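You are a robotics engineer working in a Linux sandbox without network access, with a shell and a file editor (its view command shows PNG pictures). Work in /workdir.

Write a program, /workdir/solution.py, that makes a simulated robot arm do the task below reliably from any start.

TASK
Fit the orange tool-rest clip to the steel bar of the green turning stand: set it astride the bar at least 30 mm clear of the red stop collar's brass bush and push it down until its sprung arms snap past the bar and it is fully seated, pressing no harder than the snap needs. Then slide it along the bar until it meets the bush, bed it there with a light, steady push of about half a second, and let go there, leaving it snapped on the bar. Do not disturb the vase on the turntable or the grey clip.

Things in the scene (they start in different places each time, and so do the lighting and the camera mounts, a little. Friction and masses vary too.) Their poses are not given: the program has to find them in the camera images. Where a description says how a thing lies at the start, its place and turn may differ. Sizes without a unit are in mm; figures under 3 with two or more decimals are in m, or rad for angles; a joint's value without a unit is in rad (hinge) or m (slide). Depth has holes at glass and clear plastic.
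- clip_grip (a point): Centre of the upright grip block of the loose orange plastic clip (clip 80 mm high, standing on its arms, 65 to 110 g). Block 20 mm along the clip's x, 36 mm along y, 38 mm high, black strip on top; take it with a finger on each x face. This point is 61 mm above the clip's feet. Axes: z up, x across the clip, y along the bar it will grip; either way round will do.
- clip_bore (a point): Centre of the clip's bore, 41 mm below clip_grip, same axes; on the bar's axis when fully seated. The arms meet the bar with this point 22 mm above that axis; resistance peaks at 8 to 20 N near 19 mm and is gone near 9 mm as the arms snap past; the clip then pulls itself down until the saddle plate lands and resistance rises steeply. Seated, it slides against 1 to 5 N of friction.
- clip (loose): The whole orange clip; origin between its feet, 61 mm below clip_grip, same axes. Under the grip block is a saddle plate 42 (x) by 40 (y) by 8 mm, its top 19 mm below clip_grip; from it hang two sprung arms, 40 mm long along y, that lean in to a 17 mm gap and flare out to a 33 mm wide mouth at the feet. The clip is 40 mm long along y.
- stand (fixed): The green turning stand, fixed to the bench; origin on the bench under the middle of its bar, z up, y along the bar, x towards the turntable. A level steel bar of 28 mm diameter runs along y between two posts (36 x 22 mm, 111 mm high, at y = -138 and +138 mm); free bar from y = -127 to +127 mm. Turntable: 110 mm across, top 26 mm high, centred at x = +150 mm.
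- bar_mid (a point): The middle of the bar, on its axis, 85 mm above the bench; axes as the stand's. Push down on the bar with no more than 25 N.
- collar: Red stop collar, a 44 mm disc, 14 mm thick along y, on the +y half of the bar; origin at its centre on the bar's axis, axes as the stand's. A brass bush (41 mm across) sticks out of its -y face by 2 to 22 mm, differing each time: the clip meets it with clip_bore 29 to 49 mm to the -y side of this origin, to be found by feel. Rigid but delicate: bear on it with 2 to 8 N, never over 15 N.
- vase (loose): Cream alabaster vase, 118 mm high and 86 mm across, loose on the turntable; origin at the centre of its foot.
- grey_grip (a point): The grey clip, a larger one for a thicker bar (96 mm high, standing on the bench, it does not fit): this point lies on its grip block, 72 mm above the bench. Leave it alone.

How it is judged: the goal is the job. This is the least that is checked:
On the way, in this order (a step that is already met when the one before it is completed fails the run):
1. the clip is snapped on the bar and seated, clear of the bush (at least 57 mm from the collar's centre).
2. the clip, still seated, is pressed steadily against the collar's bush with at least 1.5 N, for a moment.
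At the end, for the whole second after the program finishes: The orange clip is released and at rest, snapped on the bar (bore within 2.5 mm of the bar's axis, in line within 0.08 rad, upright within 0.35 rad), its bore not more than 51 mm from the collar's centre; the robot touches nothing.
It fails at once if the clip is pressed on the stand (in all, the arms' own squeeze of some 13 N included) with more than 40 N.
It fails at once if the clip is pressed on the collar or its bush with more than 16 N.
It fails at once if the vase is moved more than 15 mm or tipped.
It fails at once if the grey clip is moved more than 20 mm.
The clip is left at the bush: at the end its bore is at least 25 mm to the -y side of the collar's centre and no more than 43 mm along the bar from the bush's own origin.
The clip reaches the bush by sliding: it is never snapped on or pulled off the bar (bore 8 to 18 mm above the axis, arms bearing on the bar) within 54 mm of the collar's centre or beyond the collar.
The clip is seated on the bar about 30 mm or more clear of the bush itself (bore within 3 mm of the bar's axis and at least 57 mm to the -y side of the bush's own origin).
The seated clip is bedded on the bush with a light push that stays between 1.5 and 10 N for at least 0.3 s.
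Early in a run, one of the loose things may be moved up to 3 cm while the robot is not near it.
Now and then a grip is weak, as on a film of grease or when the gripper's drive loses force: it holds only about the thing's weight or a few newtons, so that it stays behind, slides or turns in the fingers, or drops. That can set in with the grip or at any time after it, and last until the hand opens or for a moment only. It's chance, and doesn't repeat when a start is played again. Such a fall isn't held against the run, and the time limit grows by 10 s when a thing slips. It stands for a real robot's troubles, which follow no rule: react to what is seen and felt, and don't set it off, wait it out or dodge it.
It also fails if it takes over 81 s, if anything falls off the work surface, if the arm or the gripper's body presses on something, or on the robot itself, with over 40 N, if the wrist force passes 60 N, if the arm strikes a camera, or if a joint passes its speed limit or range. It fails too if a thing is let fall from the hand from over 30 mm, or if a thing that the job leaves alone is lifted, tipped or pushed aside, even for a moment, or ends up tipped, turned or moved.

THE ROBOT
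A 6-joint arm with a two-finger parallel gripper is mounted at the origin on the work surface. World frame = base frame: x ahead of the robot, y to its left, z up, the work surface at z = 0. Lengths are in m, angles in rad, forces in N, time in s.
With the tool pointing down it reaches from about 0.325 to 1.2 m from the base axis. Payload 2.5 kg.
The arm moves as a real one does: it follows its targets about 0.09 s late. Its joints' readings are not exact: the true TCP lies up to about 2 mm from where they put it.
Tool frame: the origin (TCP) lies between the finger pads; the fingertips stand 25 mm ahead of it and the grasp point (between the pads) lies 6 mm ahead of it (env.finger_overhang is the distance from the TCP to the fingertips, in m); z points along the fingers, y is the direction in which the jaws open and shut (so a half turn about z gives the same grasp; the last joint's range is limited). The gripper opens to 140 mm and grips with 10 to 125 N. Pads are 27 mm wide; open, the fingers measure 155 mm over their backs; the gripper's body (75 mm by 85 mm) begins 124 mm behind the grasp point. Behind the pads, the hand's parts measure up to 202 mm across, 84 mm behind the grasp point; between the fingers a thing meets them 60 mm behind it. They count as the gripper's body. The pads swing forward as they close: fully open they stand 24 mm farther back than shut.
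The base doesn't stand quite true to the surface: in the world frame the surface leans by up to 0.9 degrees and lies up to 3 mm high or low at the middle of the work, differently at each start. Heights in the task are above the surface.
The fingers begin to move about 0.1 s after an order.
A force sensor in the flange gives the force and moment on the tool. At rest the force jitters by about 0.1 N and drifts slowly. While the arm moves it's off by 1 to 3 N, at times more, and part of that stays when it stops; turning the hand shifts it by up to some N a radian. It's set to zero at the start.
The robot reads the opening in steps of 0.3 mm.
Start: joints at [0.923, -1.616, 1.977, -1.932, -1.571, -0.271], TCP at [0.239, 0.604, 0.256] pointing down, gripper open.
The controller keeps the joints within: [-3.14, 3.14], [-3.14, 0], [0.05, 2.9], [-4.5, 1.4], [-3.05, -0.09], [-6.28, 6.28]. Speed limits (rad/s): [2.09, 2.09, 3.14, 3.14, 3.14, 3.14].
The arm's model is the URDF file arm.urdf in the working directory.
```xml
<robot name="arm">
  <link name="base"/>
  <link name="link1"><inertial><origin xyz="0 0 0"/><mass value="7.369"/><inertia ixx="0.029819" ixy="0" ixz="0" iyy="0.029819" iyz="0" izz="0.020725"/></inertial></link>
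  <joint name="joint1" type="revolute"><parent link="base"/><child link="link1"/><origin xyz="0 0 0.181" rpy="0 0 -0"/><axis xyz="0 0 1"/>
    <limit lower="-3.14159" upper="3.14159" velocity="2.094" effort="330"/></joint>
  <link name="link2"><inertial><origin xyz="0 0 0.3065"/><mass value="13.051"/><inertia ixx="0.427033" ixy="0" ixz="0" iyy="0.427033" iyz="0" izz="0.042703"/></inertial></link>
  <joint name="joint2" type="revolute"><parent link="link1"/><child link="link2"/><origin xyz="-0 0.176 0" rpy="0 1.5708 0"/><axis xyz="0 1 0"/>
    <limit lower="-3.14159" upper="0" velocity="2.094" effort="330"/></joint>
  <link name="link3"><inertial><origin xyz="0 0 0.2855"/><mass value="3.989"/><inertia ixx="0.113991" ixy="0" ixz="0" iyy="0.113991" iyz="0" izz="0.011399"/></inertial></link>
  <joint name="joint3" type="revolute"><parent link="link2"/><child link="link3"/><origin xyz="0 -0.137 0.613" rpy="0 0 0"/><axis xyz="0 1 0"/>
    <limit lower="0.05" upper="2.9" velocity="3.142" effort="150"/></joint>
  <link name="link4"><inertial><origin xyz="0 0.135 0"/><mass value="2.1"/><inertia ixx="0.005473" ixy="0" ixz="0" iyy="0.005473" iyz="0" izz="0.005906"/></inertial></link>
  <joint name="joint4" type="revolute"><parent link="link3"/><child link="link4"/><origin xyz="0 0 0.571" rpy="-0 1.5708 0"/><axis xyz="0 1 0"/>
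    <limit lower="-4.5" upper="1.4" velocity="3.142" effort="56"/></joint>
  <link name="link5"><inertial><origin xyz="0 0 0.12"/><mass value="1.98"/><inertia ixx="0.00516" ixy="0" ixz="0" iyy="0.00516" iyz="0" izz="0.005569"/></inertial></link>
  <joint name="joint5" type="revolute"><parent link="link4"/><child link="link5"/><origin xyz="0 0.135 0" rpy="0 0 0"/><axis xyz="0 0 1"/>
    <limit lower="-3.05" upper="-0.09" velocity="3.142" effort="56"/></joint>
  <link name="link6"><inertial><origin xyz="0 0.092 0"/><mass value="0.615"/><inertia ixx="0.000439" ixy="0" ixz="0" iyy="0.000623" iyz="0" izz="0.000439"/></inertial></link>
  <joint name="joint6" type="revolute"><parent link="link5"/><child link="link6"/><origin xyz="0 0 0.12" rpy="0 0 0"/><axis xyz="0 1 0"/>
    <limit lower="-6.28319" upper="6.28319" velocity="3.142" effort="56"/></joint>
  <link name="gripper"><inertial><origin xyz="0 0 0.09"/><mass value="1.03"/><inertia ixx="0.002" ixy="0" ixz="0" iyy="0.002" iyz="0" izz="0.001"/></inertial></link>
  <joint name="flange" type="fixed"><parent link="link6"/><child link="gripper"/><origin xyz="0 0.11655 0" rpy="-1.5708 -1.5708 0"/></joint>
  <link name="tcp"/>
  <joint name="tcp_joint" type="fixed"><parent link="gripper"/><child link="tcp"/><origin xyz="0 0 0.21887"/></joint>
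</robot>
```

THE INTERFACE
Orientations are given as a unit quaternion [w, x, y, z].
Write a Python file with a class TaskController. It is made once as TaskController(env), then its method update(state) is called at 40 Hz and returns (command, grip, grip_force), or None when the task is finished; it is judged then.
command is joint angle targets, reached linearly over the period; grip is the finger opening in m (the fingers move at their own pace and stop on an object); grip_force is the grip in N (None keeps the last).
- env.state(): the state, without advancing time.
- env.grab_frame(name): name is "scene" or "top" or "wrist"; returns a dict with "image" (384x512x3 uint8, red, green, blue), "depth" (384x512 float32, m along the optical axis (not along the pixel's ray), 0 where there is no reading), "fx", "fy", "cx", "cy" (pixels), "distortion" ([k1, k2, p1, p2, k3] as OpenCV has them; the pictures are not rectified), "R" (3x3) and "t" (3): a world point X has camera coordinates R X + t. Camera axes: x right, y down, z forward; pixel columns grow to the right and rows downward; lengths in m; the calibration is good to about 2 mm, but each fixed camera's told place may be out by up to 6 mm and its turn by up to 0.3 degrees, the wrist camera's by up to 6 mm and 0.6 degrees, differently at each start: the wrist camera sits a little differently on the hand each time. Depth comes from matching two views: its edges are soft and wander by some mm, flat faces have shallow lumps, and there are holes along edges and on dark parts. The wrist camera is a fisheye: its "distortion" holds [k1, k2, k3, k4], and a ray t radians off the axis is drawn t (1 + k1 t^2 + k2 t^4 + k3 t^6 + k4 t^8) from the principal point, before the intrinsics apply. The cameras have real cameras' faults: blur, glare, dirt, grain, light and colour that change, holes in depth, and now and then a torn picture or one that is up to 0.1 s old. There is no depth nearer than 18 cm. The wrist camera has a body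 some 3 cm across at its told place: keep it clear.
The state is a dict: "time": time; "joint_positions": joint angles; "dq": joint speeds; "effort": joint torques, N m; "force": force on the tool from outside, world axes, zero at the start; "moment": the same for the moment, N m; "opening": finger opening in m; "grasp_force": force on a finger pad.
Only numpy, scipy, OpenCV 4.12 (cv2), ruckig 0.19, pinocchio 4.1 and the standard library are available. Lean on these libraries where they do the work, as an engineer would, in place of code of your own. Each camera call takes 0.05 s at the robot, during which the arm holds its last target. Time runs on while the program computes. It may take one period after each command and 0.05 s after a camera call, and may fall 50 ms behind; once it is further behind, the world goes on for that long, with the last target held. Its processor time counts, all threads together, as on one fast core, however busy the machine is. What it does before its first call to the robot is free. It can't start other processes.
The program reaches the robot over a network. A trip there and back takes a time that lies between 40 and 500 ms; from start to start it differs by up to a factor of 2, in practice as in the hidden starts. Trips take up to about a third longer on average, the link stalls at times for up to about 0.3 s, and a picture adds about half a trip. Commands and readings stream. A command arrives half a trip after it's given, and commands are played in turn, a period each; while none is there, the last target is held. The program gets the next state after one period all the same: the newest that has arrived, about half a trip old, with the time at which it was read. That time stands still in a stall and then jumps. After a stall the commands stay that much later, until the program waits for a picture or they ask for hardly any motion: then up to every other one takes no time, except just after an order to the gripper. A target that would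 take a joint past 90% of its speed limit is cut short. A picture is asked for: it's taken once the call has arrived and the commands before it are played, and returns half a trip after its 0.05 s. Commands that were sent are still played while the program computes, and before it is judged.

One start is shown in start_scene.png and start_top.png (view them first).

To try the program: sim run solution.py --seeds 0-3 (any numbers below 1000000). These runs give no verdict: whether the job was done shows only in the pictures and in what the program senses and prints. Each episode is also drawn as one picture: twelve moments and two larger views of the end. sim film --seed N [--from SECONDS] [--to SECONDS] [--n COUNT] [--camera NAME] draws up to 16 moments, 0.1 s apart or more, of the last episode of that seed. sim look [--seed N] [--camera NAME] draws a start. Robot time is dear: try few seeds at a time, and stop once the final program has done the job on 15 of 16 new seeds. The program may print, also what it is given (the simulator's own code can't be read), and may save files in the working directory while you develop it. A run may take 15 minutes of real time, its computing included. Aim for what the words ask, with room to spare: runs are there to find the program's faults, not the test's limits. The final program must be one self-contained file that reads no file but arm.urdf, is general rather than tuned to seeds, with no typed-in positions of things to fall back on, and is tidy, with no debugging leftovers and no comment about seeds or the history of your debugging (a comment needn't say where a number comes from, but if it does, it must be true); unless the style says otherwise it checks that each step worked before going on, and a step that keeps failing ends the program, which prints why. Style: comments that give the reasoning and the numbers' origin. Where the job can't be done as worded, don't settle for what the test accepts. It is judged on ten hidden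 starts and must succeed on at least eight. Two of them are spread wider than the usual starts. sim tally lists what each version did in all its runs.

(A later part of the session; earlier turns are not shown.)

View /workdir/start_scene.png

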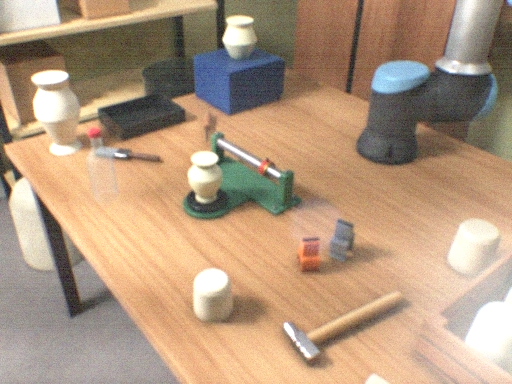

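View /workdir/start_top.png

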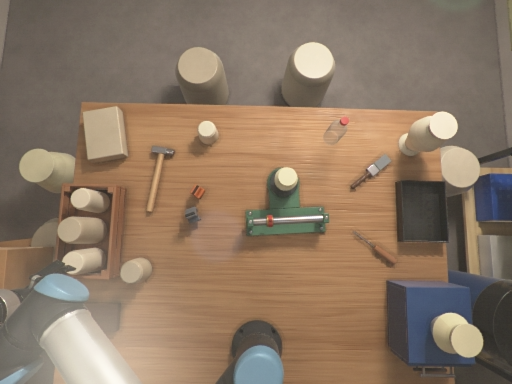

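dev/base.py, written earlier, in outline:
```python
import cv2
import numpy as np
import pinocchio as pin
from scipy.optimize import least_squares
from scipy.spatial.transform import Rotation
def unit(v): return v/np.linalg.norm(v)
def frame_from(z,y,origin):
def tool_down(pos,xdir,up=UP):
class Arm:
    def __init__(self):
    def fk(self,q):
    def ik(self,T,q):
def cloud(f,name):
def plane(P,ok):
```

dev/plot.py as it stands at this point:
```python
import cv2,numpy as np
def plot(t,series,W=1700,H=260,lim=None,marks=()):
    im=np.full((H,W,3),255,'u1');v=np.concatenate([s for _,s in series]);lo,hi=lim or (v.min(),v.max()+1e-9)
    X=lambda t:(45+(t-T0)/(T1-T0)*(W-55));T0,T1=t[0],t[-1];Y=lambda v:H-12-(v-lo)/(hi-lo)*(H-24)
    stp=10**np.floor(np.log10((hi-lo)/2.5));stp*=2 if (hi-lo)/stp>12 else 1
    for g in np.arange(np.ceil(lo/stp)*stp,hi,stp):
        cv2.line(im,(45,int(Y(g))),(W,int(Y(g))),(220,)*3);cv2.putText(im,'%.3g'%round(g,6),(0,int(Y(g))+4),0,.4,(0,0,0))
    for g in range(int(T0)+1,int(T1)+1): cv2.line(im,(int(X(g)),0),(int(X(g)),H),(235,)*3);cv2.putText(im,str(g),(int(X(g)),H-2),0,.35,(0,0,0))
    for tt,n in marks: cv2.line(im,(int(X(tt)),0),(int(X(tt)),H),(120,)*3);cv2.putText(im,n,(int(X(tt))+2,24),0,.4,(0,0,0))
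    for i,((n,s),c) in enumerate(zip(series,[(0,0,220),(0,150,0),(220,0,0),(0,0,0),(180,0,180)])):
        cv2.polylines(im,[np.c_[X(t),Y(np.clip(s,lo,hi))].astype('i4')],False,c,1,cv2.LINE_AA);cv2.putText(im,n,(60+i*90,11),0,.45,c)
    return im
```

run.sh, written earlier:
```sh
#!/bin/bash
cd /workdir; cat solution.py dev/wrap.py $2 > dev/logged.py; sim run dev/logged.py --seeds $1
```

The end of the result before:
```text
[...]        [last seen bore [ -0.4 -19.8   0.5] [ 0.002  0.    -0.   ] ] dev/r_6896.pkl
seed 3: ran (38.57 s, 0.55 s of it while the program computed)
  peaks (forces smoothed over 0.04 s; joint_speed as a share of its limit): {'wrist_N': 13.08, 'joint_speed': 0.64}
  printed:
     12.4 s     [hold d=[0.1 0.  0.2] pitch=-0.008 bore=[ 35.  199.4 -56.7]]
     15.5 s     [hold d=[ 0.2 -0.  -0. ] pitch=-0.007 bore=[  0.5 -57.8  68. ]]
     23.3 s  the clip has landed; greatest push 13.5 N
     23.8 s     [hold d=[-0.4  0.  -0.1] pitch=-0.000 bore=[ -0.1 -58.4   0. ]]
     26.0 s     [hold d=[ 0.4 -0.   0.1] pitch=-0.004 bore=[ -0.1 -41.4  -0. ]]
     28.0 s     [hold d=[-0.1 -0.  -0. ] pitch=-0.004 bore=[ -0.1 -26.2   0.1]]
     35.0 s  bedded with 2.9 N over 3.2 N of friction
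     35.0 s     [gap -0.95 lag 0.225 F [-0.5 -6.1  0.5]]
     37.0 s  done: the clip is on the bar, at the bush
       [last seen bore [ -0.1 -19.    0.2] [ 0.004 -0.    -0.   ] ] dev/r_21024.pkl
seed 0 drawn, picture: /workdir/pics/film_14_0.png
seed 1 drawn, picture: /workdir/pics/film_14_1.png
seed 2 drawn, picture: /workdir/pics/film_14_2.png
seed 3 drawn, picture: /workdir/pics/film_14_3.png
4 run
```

```bash
cd /workdir; cat > dev/p.py <<'E'
import sys;sys.path.insert(0,'dev')
from base import *
from plot import plot
import pickle
arm=Arm();R=[]
for n in sys.argv[1:]:
    D=pickle.load(open(f'dev/r_{n}.pkl','rb'));tr=D['tr'];S=D['bar']
    tr=tr[[p for p,*_ in tr].index('take'):]
    t=np.array([s['time'] for _,s,*_ in tr]);z0=next((z for *_,z in tr if z.any()),0);F=np.array([s['force']-(z if z.any() else z0) for _,s,_,z in tr])@S[:3,:3]
    mk=[(t[i],tr[i][0][:7]) for i in range(len(tr)) if i==0 or tr[i][0]!=tr[i-1][0]]
    R+=[plot(t,list(zip('xyz',F.T))+[('grip/10',np.array([s['grasp_force']/10 for _,s,*_ in tr]))],marks=mk,H=400)]
cv2.imwrite('dev/m.png',np.vstack(R))
E
python3 dev/p.py 46768 40256 6896 21024; dev/run.sh 4-11
```

View /workdir/dev/m.png

View /workdir/pics/film_14_1.png

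```text
seed 4: ran (41.73 s, 0.64 s of it while the program computed)
  peaks (forces smoothed over 0.04 s; joint_speed as a share of its limit): {'wrist_N': 13.41, 'joint_speed': 0.64}
  printed:
     13.0 s     [hold d=[ 0.2 -0.   0.1] pitch=0.003 bore=[ 19.5 213.5 -56.8]]
     16.0 s     [hold d=[ 0.  -0.  -0.1] pitch=-0.002 bore=[ -0.3 -58.3  65.8]]
     24.1 s  the clip has landed; greatest push 14.4 N
     24.6 s     [hold d=[0. 0. 0.] pitch=0.000 bore=[ -0.3 -58.   -0.2]]
     26.9 s     [hold d=[ 0.1  0.  -0.1] pitch=0.003 bore=[ -0.4 -40.9  -0.1]]
     29.0 s     [hold d=[-0.1 -0.   0.1] pitch=0.003 bore=[ -0.4 -26.3  -0.1]]
     38.1 s  bedded with 2.9 N over 3.5 N of friction
     38.1 s     [gap -0.99 lag 0.263 F [-0.1 -6.4  1.1]]
     40.2 s  done: the clip is on the bar, at the bush
       [last seen bore [ -0.5 -19.   -0. ] [ 0.003 -0.    -0.   ] ] dev/r_7296.pkl
seed 5: ran (41.36 s, 1.23 s of it while the program computed)
  peaks (forces smoothed over 0.04 s; joint_speed as a share of its limit): {'wrist_N': 12.28, 'joint_speed': 0.64}
  printed:
     13.9 s     [hold d=[-0.1  0.   0. ] pitch=-0.003 bore=[-159.5  397.2  -56.6]]
     17.5 s     [hold d=[ 0.2  0.  -0. ] pitch=-0.002 bore=[ -0.2 -57.4  69.3]]
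     25.8 s  the clip has landed; greatest push 13.3 N
     26.3 s     [hold d=[-0.1  0.  -0. ] pitch=-0.007 bore=[  0.2 -58.1  -0.5]]
     28.7 s     [hold d=[ 0.2 -0.   0.1] pitch=-0.012 bore=[  0.2 -41.2  -0.6]]
     30.7 s     [hold d=[ 0.1 -0.  -0. ] pitch=-0.002 bore=[  0.2 -26.1  -0.5]]
     38.0 s  bedded with 2.9 N over 2.9 N of friction
     38.0 s     [gap -0.76 lag 0.250 F [-0.3 -5.8  0.8]]
     39.9 s  done: the clip is on the bar, at the bush
       [last seen bore [  0.3 -19.2  -0.4] [ 0.009 -0.    -0.   ] ] dev/r_19720.pkl
seed 6: ran (40.29 s, 0.7 s of it while the program computed)
  peaks (forces smoothed over 0.04 s; joint_speed as a share of its limit): {'wrist_N': 10.61, 'joint_speed': 0.64}
  printed:
     12.1 s  weak grip: pad force 15 N
     15.0 s     [hold d=[ 0.2 -0.   0.1] pitch=-0.004 bore=[-85.3 442.6 -55.9]]
     18.6 s     [hold d=[-0.3  0.  -0.1] pitch=-0.003 bore=[ -0.5 -58.4  65.1]]
     26.4 s  the clip has landed; greatest push 11.4 N
     26.8 s     [hold d=[ 0.1  0.  -0. ] pitch=-0.002 bore=[ -0.1 -57.8   0.1]]
     29.0 s     [hold d=[-0. -0.  0.] pitch=-0.004 bore=[ -0.  -40.9   0.2]]
     31.1 s     [hold d=[-0.3 -0.   0. ] pitch=0.000 bore=[ -0.  -26.5   0.2]]
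     36.9 s  bedded with 2.4 N over 3.3 N of friction
     36.9 s     [gap -0.10 lag 0.225 F [-0.3 -5.7  0.7]]
     38.9 s  done: the clip is on the bar, at the bush
       [last seen bore [ -0.  -19.5   0.2] [ 0.01 -0.   -0.  ] ] dev/r_60188.pkl
seed 7: ran (39.04 s, 0.66 s of it while the program computed)
  peaks (forces smoothed over 0.04 s; joint_speed as a share of its limit): {'wrist_N': 10.62, 'joint_speed': 0.64}
  printed:
     13.3 s     [hold d=[ 0.1 -0.   0. ] pitch=-0.002 bore=[ 84.6 341.5 -56.4]]
     16.6 s     [hold d=[-0.1  0.  -0. ] pitch=0.000 bore=[  0.1 -57.7  63.3]]
     24.6 s  the clip has landed; greatest push 11.3 N
     25.0 s     [hold d=[ 0.2  0.  -0. ] pitch=-0.010 bore=[  0.1 -57.8  -0.2]]
     27.3 s     [hold d=[-0.1 -0.  -0.1] pitch=0.002 bore=[  0.1 -41.   -0. ]]
     29.3 s     [hold d=[-0.2  0.   0. ] pitch=-0.005 bore=[  0.2 -26.5  -0. ]]
     35.7 s  bedded with 3.0 N over 2.5 N of friction
     35.7 s     [gap -0.79 lag 0.225 F [-0.4 -5.4  0.8]]
     37.6 s  done: the clip is on the bar, at the bush
       [last seen bore [  0.2 -19.1   0. ] [ 0.005 -0.    -0.   ] ] dev/r_89096.pkl
seed 8: ran (40.41 s, 0.41 s of it while the program computed)
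  peaks (forces smoothed over 0.04 s; joint_speed as a share of its limit): {'wrist_N': 23.49, 'joint_speed': 0.65}
  printed:
     13.6 s     [hold d=[-0.  0.  0.] pitch=0.003 bore=[ 38.7 434.3 -56.3]]
     17.1 s     [hold d=[-0.  0. -0.] pitch=0.010 bore=[ -0.3 -58.1  64.3]]
     23.6 s  the clip has landed; greatest push 8.6 N
     24.1 s  poor grip: clip moved 4.7 mm and 0.00 rad, pad force 77 N
     24.1 s     [hold d=[0.2 0.  4.7] pitch=0.002 bore=[  1.3 -58.4  -0.5]]
     24.1 s  gripping the clip anew
     27.0 s  the clip has landed; greatest push 5.9 N
     27.5 s     [hold d=[ 0.1 -0.   0.1] pitch=-0.001 bore=[  0.4 -59.   -0.4]]
     29.7 s     [hold d=[ 0.1 -0.  -0.1] pitch=0.002 bore=[ -0.1 -41.7  -0.2]]
     31.7 s     [hold d=[-0.2 -0.   0. ] pitch=0.007 bore=[ -0.2 -26.4  -0.1]]
     37.0 s  bedded with 2.5 N over 3.1 N of friction
     37.0 s     [gap 0.02 lag 0.225 F [-0.6 -5.6  0.9]]
     39.0 s  done: the clip is on the bar, at the bush
       [last seen bore [ -0.5 -20.1  -0.1] [-0.003 -0.    -0.   ] ] dev/r_68471.pkl
seed 9: ran (37.84 s, 0.5 s of it while the program computed)
  peaks (forces smoothed over 0.04 s; joint_speed as a share of its limit): {'wrist_N': 11.33, 'joint_speed': 0.64}
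  printed:
     12.9 s     [hold d=[ 0.1 -0.  -0.1] pitch=-0.003 bore=[ 70.9 194.7 -57.4]]
     15.9 s     [hold d=[-0. -0.  0.] pitch=-0.006 bore=[ -0.6 -58.2  66.7]]
     24.5 s  the clip has landed; greatest push 12.0 N
     25.1 s     [hold d=[-0.1  0.   0.2] pitch=-0.002 bore=[  0.3 -58.1  -0.9]]
     27.5 s     [hold d=[-0.  -0.  -0.1] pitch=-0.006 bore=[  0.3 -41.2  -0.7]]
     29.5 s     [hold d=[0. 0. 0.] pitch=0.004 bore=[  0.3 -26.1  -0.7]]
     34.4 s  bedded with 3.1 N over 2.8 N of friction
     34.4 s     [gap 0.70 lag 0.275 F [-0.5 -5.8  0.7]]
     36.4 s  done: the clip is on the bar, at the bush
       [last seen bore [  0.3 -20.5  -0.6] [ 0.003 -0.    -0.   ] ] dev/r_89280.pkl
seed 10: ran (38.73 s, 0.32 s of it while the program computed)
  peaks (forces smoothed over 0.04 s; joint_speed as a share of its limit): {'wrist_N': 12.0, 'joint_speed': 0.64}
  printed:
     11.5 s  weak grip: pad force 6 N
     13.6 s     [hold d=[-0.2  0.  -0. ] pitch=-0.000 bore=[ -9.1 359.4 -56. ]]
     16.9 s     [hold d=[ 0.1 -0.   0. ] pitch=0.012 bore=[ -0.6 -57.9  68.3]]
     24.7 s  the clip has landed; greatest push 13.2 N
     25.2 s     [hold d=[-0. -0. -0.] pitch=0.007 bore=[ -0.  -58.    0.1]]
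     27.5 s     [hold d=[-0.1 -0.   0.1] pitch=0.001 bore=[ -0.  -41.3   0.1]]
     29.6 s     [hold d=[-0.1 -0.  -0.1] pitch=0.002 bore=[  0.  -26.2   0.3]]
     35.4 s  bedded with 3.1 N over 2.9 N of friction
     35.4 s     [gap -0.29 lag 0.225 F [-0.  -5.9  0.9]]
     37.4 s  done: the clip is on the bar, at the bush
       [last seen bore [ -0.  -19.9   0.2] [-0.005 -0.    -0.   ] ] dev/r_31665.pkl
seed 11: ran (40.93 s, 0.69 s of it while the program computed)
  peaks (forces smoothed over 0.04 s; joint_speed as a share of its limit): {'wrist_N': 11.44, 'joint_speed': 0.64}
  printed:
     13.9 s     [hold d=[0. 0. 0.] pitch=0.000 bore=[-125.6  380.3  -56.1]]
     17.4 s     [hold d=[-0.2 -0.   0. ] pitch=-0.008 bore=[  0.2 -58.4  68.3]]
     25.6 s  the clip has landed; greatest push 12.8 N
     26.1 s     [hold d=[0.2 0.  0.1] pitch=-0.005 bore=[ -0.2 -57.8  -0.1]]
     28.4 s     [hold d=[0. 0. 0.] pitch=0.006 bore=[ -0.2 -41.   -0.1]]
     30.5 s     [hold d=[ 0.   0.  -0.1] pitch=0.003 bore=[ -0.3 -26.    0.1]]
     37.4 s  bedded with 2.8 N over 2.5 N of friction
     37.4 s     [gap -0.51 lag 0.275 F [-0.8 -5.3  0.9]]
     39.4 s  done: the clip is on the bar, at the bush
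       [last seen bore [ -0.4 -19.7   0.2] [-0.003 -0.    -0.   ] ] dev/r_37056.pkl
seed 4 drawn, picture: /workdir/pics/film_22_4.png
seed 5 drawn, picture: /workdir/pics/film_22_5.png
seed 6 drawn, picture: /workdir/pics/film_22_6.png
seed 7 drawn, picture: /workdir/pics/film_22_7.png
seed 8 drawn, picture: /workdir/pics/film_22_8.png
seed 9 drawn, picture: /workdir/pics/film_22_9.png
seed 10 drawn, picture: /workdir/pics/film_22_10.png
seed 11 drawn, picture: /workdir/pics/film_22_11.png
8 run
```

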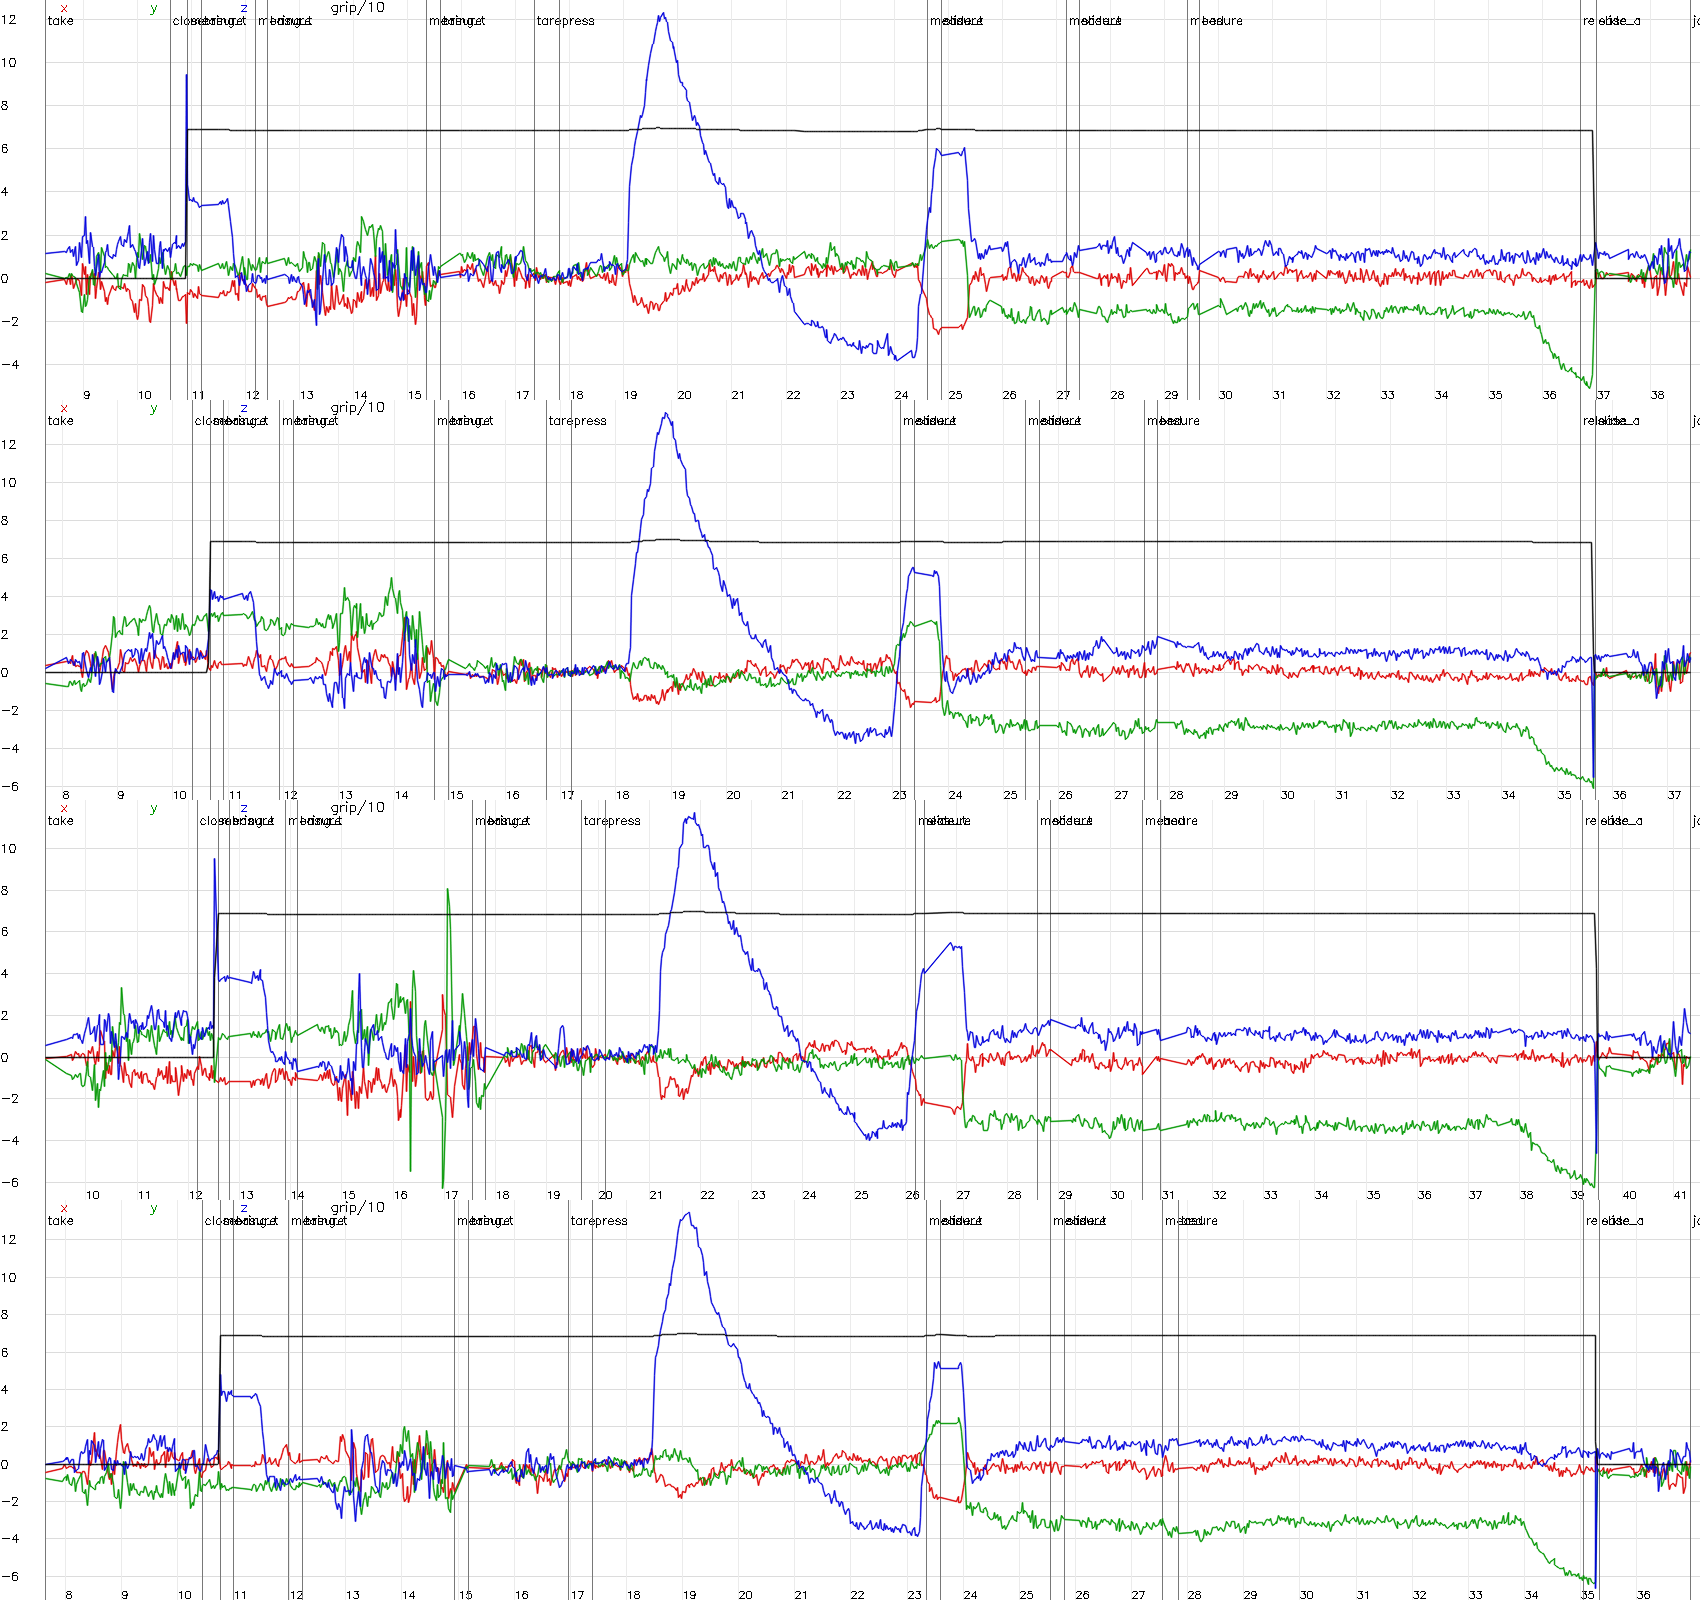

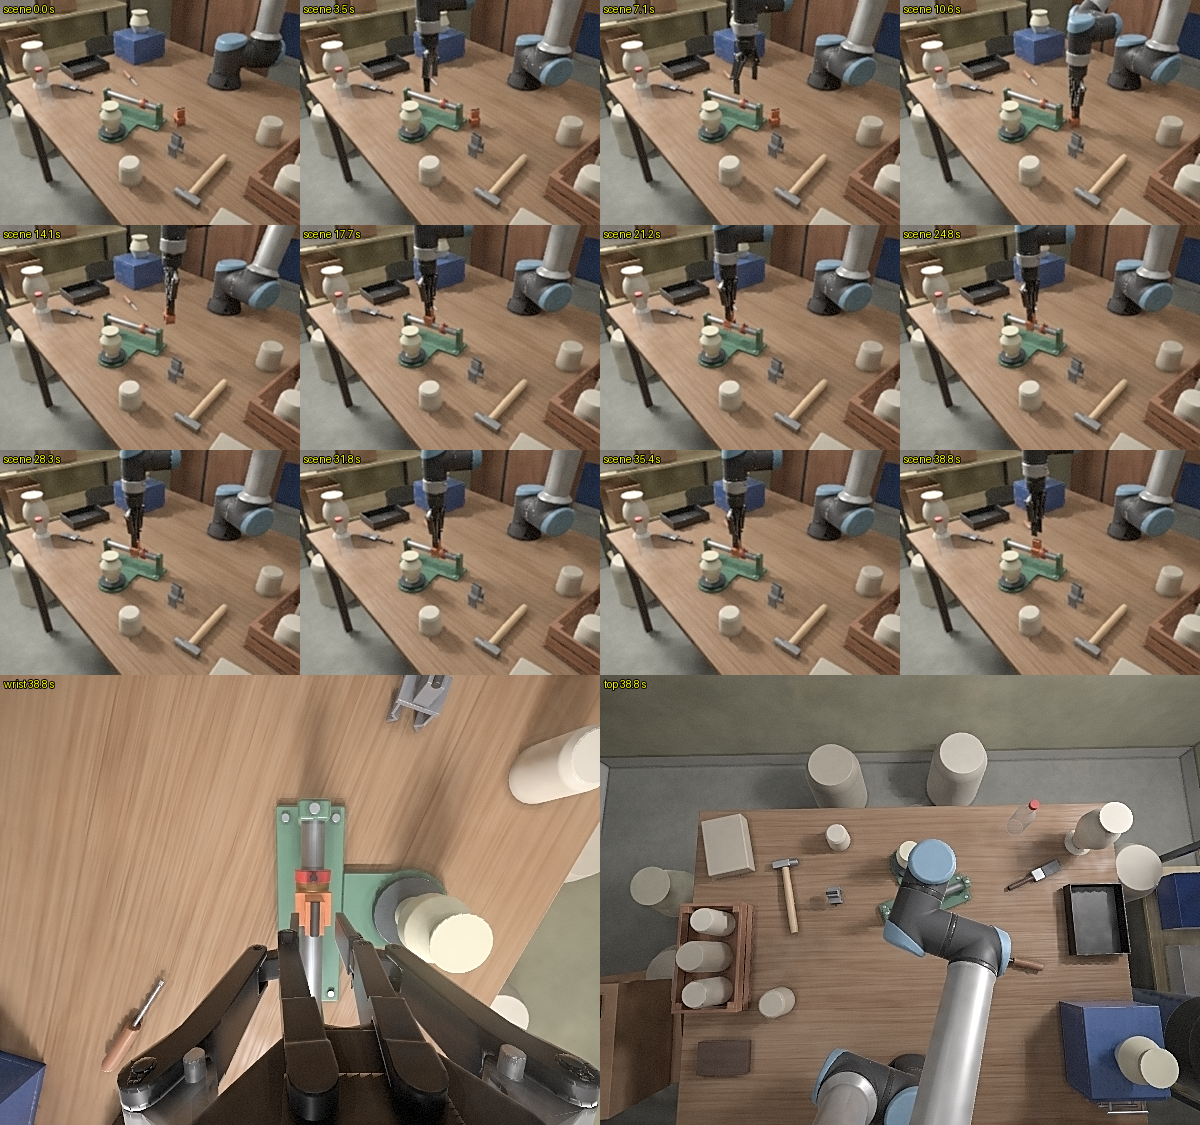

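```bash
cd /workdir; python3 dev/p.py 68471 7296 60188; python3 - <<'E'
import pickle,numpy as np,sys
sys.path.insert(0,'dev')
from base import Arm
a=Arm();D=pickle.load(open('dev/r_68471.pkl','rb'));S=D['bar']
for p,s,q,z in D['tr']:
    if 23.0<s['time']<24.0: print(p,round(s['time'],3),np.round((s['force']-z)@S[:3,:3],1),round(s['grasp_force']),np.round((a.fk(q).translation-S[:3,3])@S[:3,:3]*1e3,2),np.round((a.fk(s['joint_positions']).translation-S[:3,3])@S[:3,:3]*1e3,2))
E
```

View /workdir/dev/m.png

```text
press 23.025 [ 1.  -0.4 -6.8] 75 [  0.56 -58.48  59.35] [  0.26 -58.22  60.46]
press 23.05 [ 0.5 -0.8 -6.6] 75 [  0.57 -58.48  59.22] [  0.26 -58.22  60.33]
press 23.075 [ 0.8 -0.8 -6.2] 75 [  0.57 -58.48  59.1 ] [  0.26 -58.22  60.2 ]
press 23.1 [ 0.9 -0.7 -6.4] 75 [  0.57 -58.48  58.97] [  0.26 -58.21  60.07]
press 23.125 [ 0.9 -0.4 -6.2] 75 [  0.58 -58.48  58.85] [  0.27 -58.21  59.94]
press 23.15 [ 0.9 -0.6 -6.8] 75 [  0.58 -58.48  58.72] [  0.27 -58.21  59.82]
press 23.167 [ 1.  -0.5 -6.7] 75 [  0.59 -58.48  58.6 ] [  0.27 -58.2   59.73]
press 23.2 [ 1.1 -0.4 -6.9] 75 [  0.59 -58.48  58.47] [  0.28 -58.2   59.56]
press 23.217 [ 1.1 -0.4 -6.4] 75 [  0.6  -58.48  58.35] [  0.28 -58.2   59.48]
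press 23.233 [ 1.3 -0.9 -6.7] 75 [  0.6  -58.48  58.22] [  0.28 -58.2   59.39]
press 23.258 [ 1.3 -0.6 -6.9] 75 [  0.61 -58.48  58.1 ] [  0.29 -58.2   59.26]
press 23.3 [ 1.  -0.6 -7. ] 75 [  0.61 -58.48  57.97] [  0.29 -58.2   59.06]
press 23.317 [ 1.1 -0.9 -7.2] 75 [  0.62 -58.48  57.85] [  0.29 -58.19  58.97]
press 23.342 [ 1.2 -0.8 -7.2] 75 [  0.62 -58.48  57.72] [  0.29 -58.19  58.84]
press 23.375 [ 0.8 -0.6 -7.1] 75 [  0.63 -58.48  57.6 ] [  0.3  -58.19  58.68]
press 23.375 [ 0.8 -0.6 -7.1] 75 [  0.63 -58.48  57.47] [  0.3  -58.19  58.68]
press 23.4 [ 1.2 -0.4 -6.9] 75 [  0.64 -58.48  57.35] [  0.3  -58.19  58.55]
press 23.45 [ 1.3 -1.  -7.3] 75 [  0.64 -58.48  57.22] [  0.31 -58.19  58.3 ]
press 23.475 [ 1.2 -0.3 -6.8] 75 [  0.65 -58.48  57.1 ] [  0.32 -58.19  58.17]
press 23.5 [ 1.4 -0.6 -6.8] 75 [  0.65 -58.48  56.97] [  0.32 -58.19  58.05]
press 23.517 [ 1.1 -0.8 -7.1] 75 [  0.66 -58.48  56.85] [  0.32 -58.19  57.97]
press 23.542 [ 0.7 -1.2 -5.5] 75 [  0.66 -58.48  56.72] [  0.33 -58.19  57.84]
press 23.558 [ 0.4 -0.5 -3.2] 75 [  0.67 -58.48  56.6 ] [  0.35 -58.21  57.79]
press 23.592 [-0.1  0.1 -0.8] 75 [  0.67 -58.48  56.47] [  0.43 -58.29  57.74]
press 23.617 [-0.4  0.8  0.8] 75 [  0.67 -58.48  56.35] [  0.49 -58.34  57.7 ]
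measure_hold 23.642 [-0.9  1.   2.6] 76 [  0.67 -58.48  56.35] [  0.55 -58.39  57.67]
measure_hold 23.65 [-0.9  1.3  3.4] 76 [  0.67 -58.48  56.35] [  0.57 -58.41  57.67]
measure_hold 23.692 [-1.5  2.1  6.1] 76 [  0.67 -58.48  56.35] [  0.67 -58.5   57.63]
measure_hold 23.708 [-1.8  1.9  7.8] 76 [  0.67 -58.48  56.35] [  0.72 -58.54  57.61]
measure_hold 23.725 [-1.9  2.4  8.6] 76 [  0.67 -58.48  56.35] [  0.76 -58.58  57.6 ]
measure_hold 23.767 [-2.2  2.7 11.4] 76 [  0.67 -58.48  56.35] [  0.87 -58.69  57.56]
measure_hold 23.8 [-2.5  3.3 13.7] 77 [  0.67 -58.48  56.35] [  0.95 -58.77  57.53]
measure_hold 23.825 [-2.9  3.3 15.4] 77 [  0.67 -58.48  56.35] [  1.02 -58.83  57.51]
measure_hold 23.842 [-3.   3.4 16.2] 77 [  0.67 -58.48  56.35] [  1.06 -58.87  57.5 ]
measure_hold 23.867 [-3.7  3.7 18.1] 77 [  0.67 -58.48  56.35] [  1.12 -58.94  57.47]
release 23.892 [-3.7  3.8 18.8] 77 [  0.67 -58.48  56.35] [  1.18 -59.    57.47]
```

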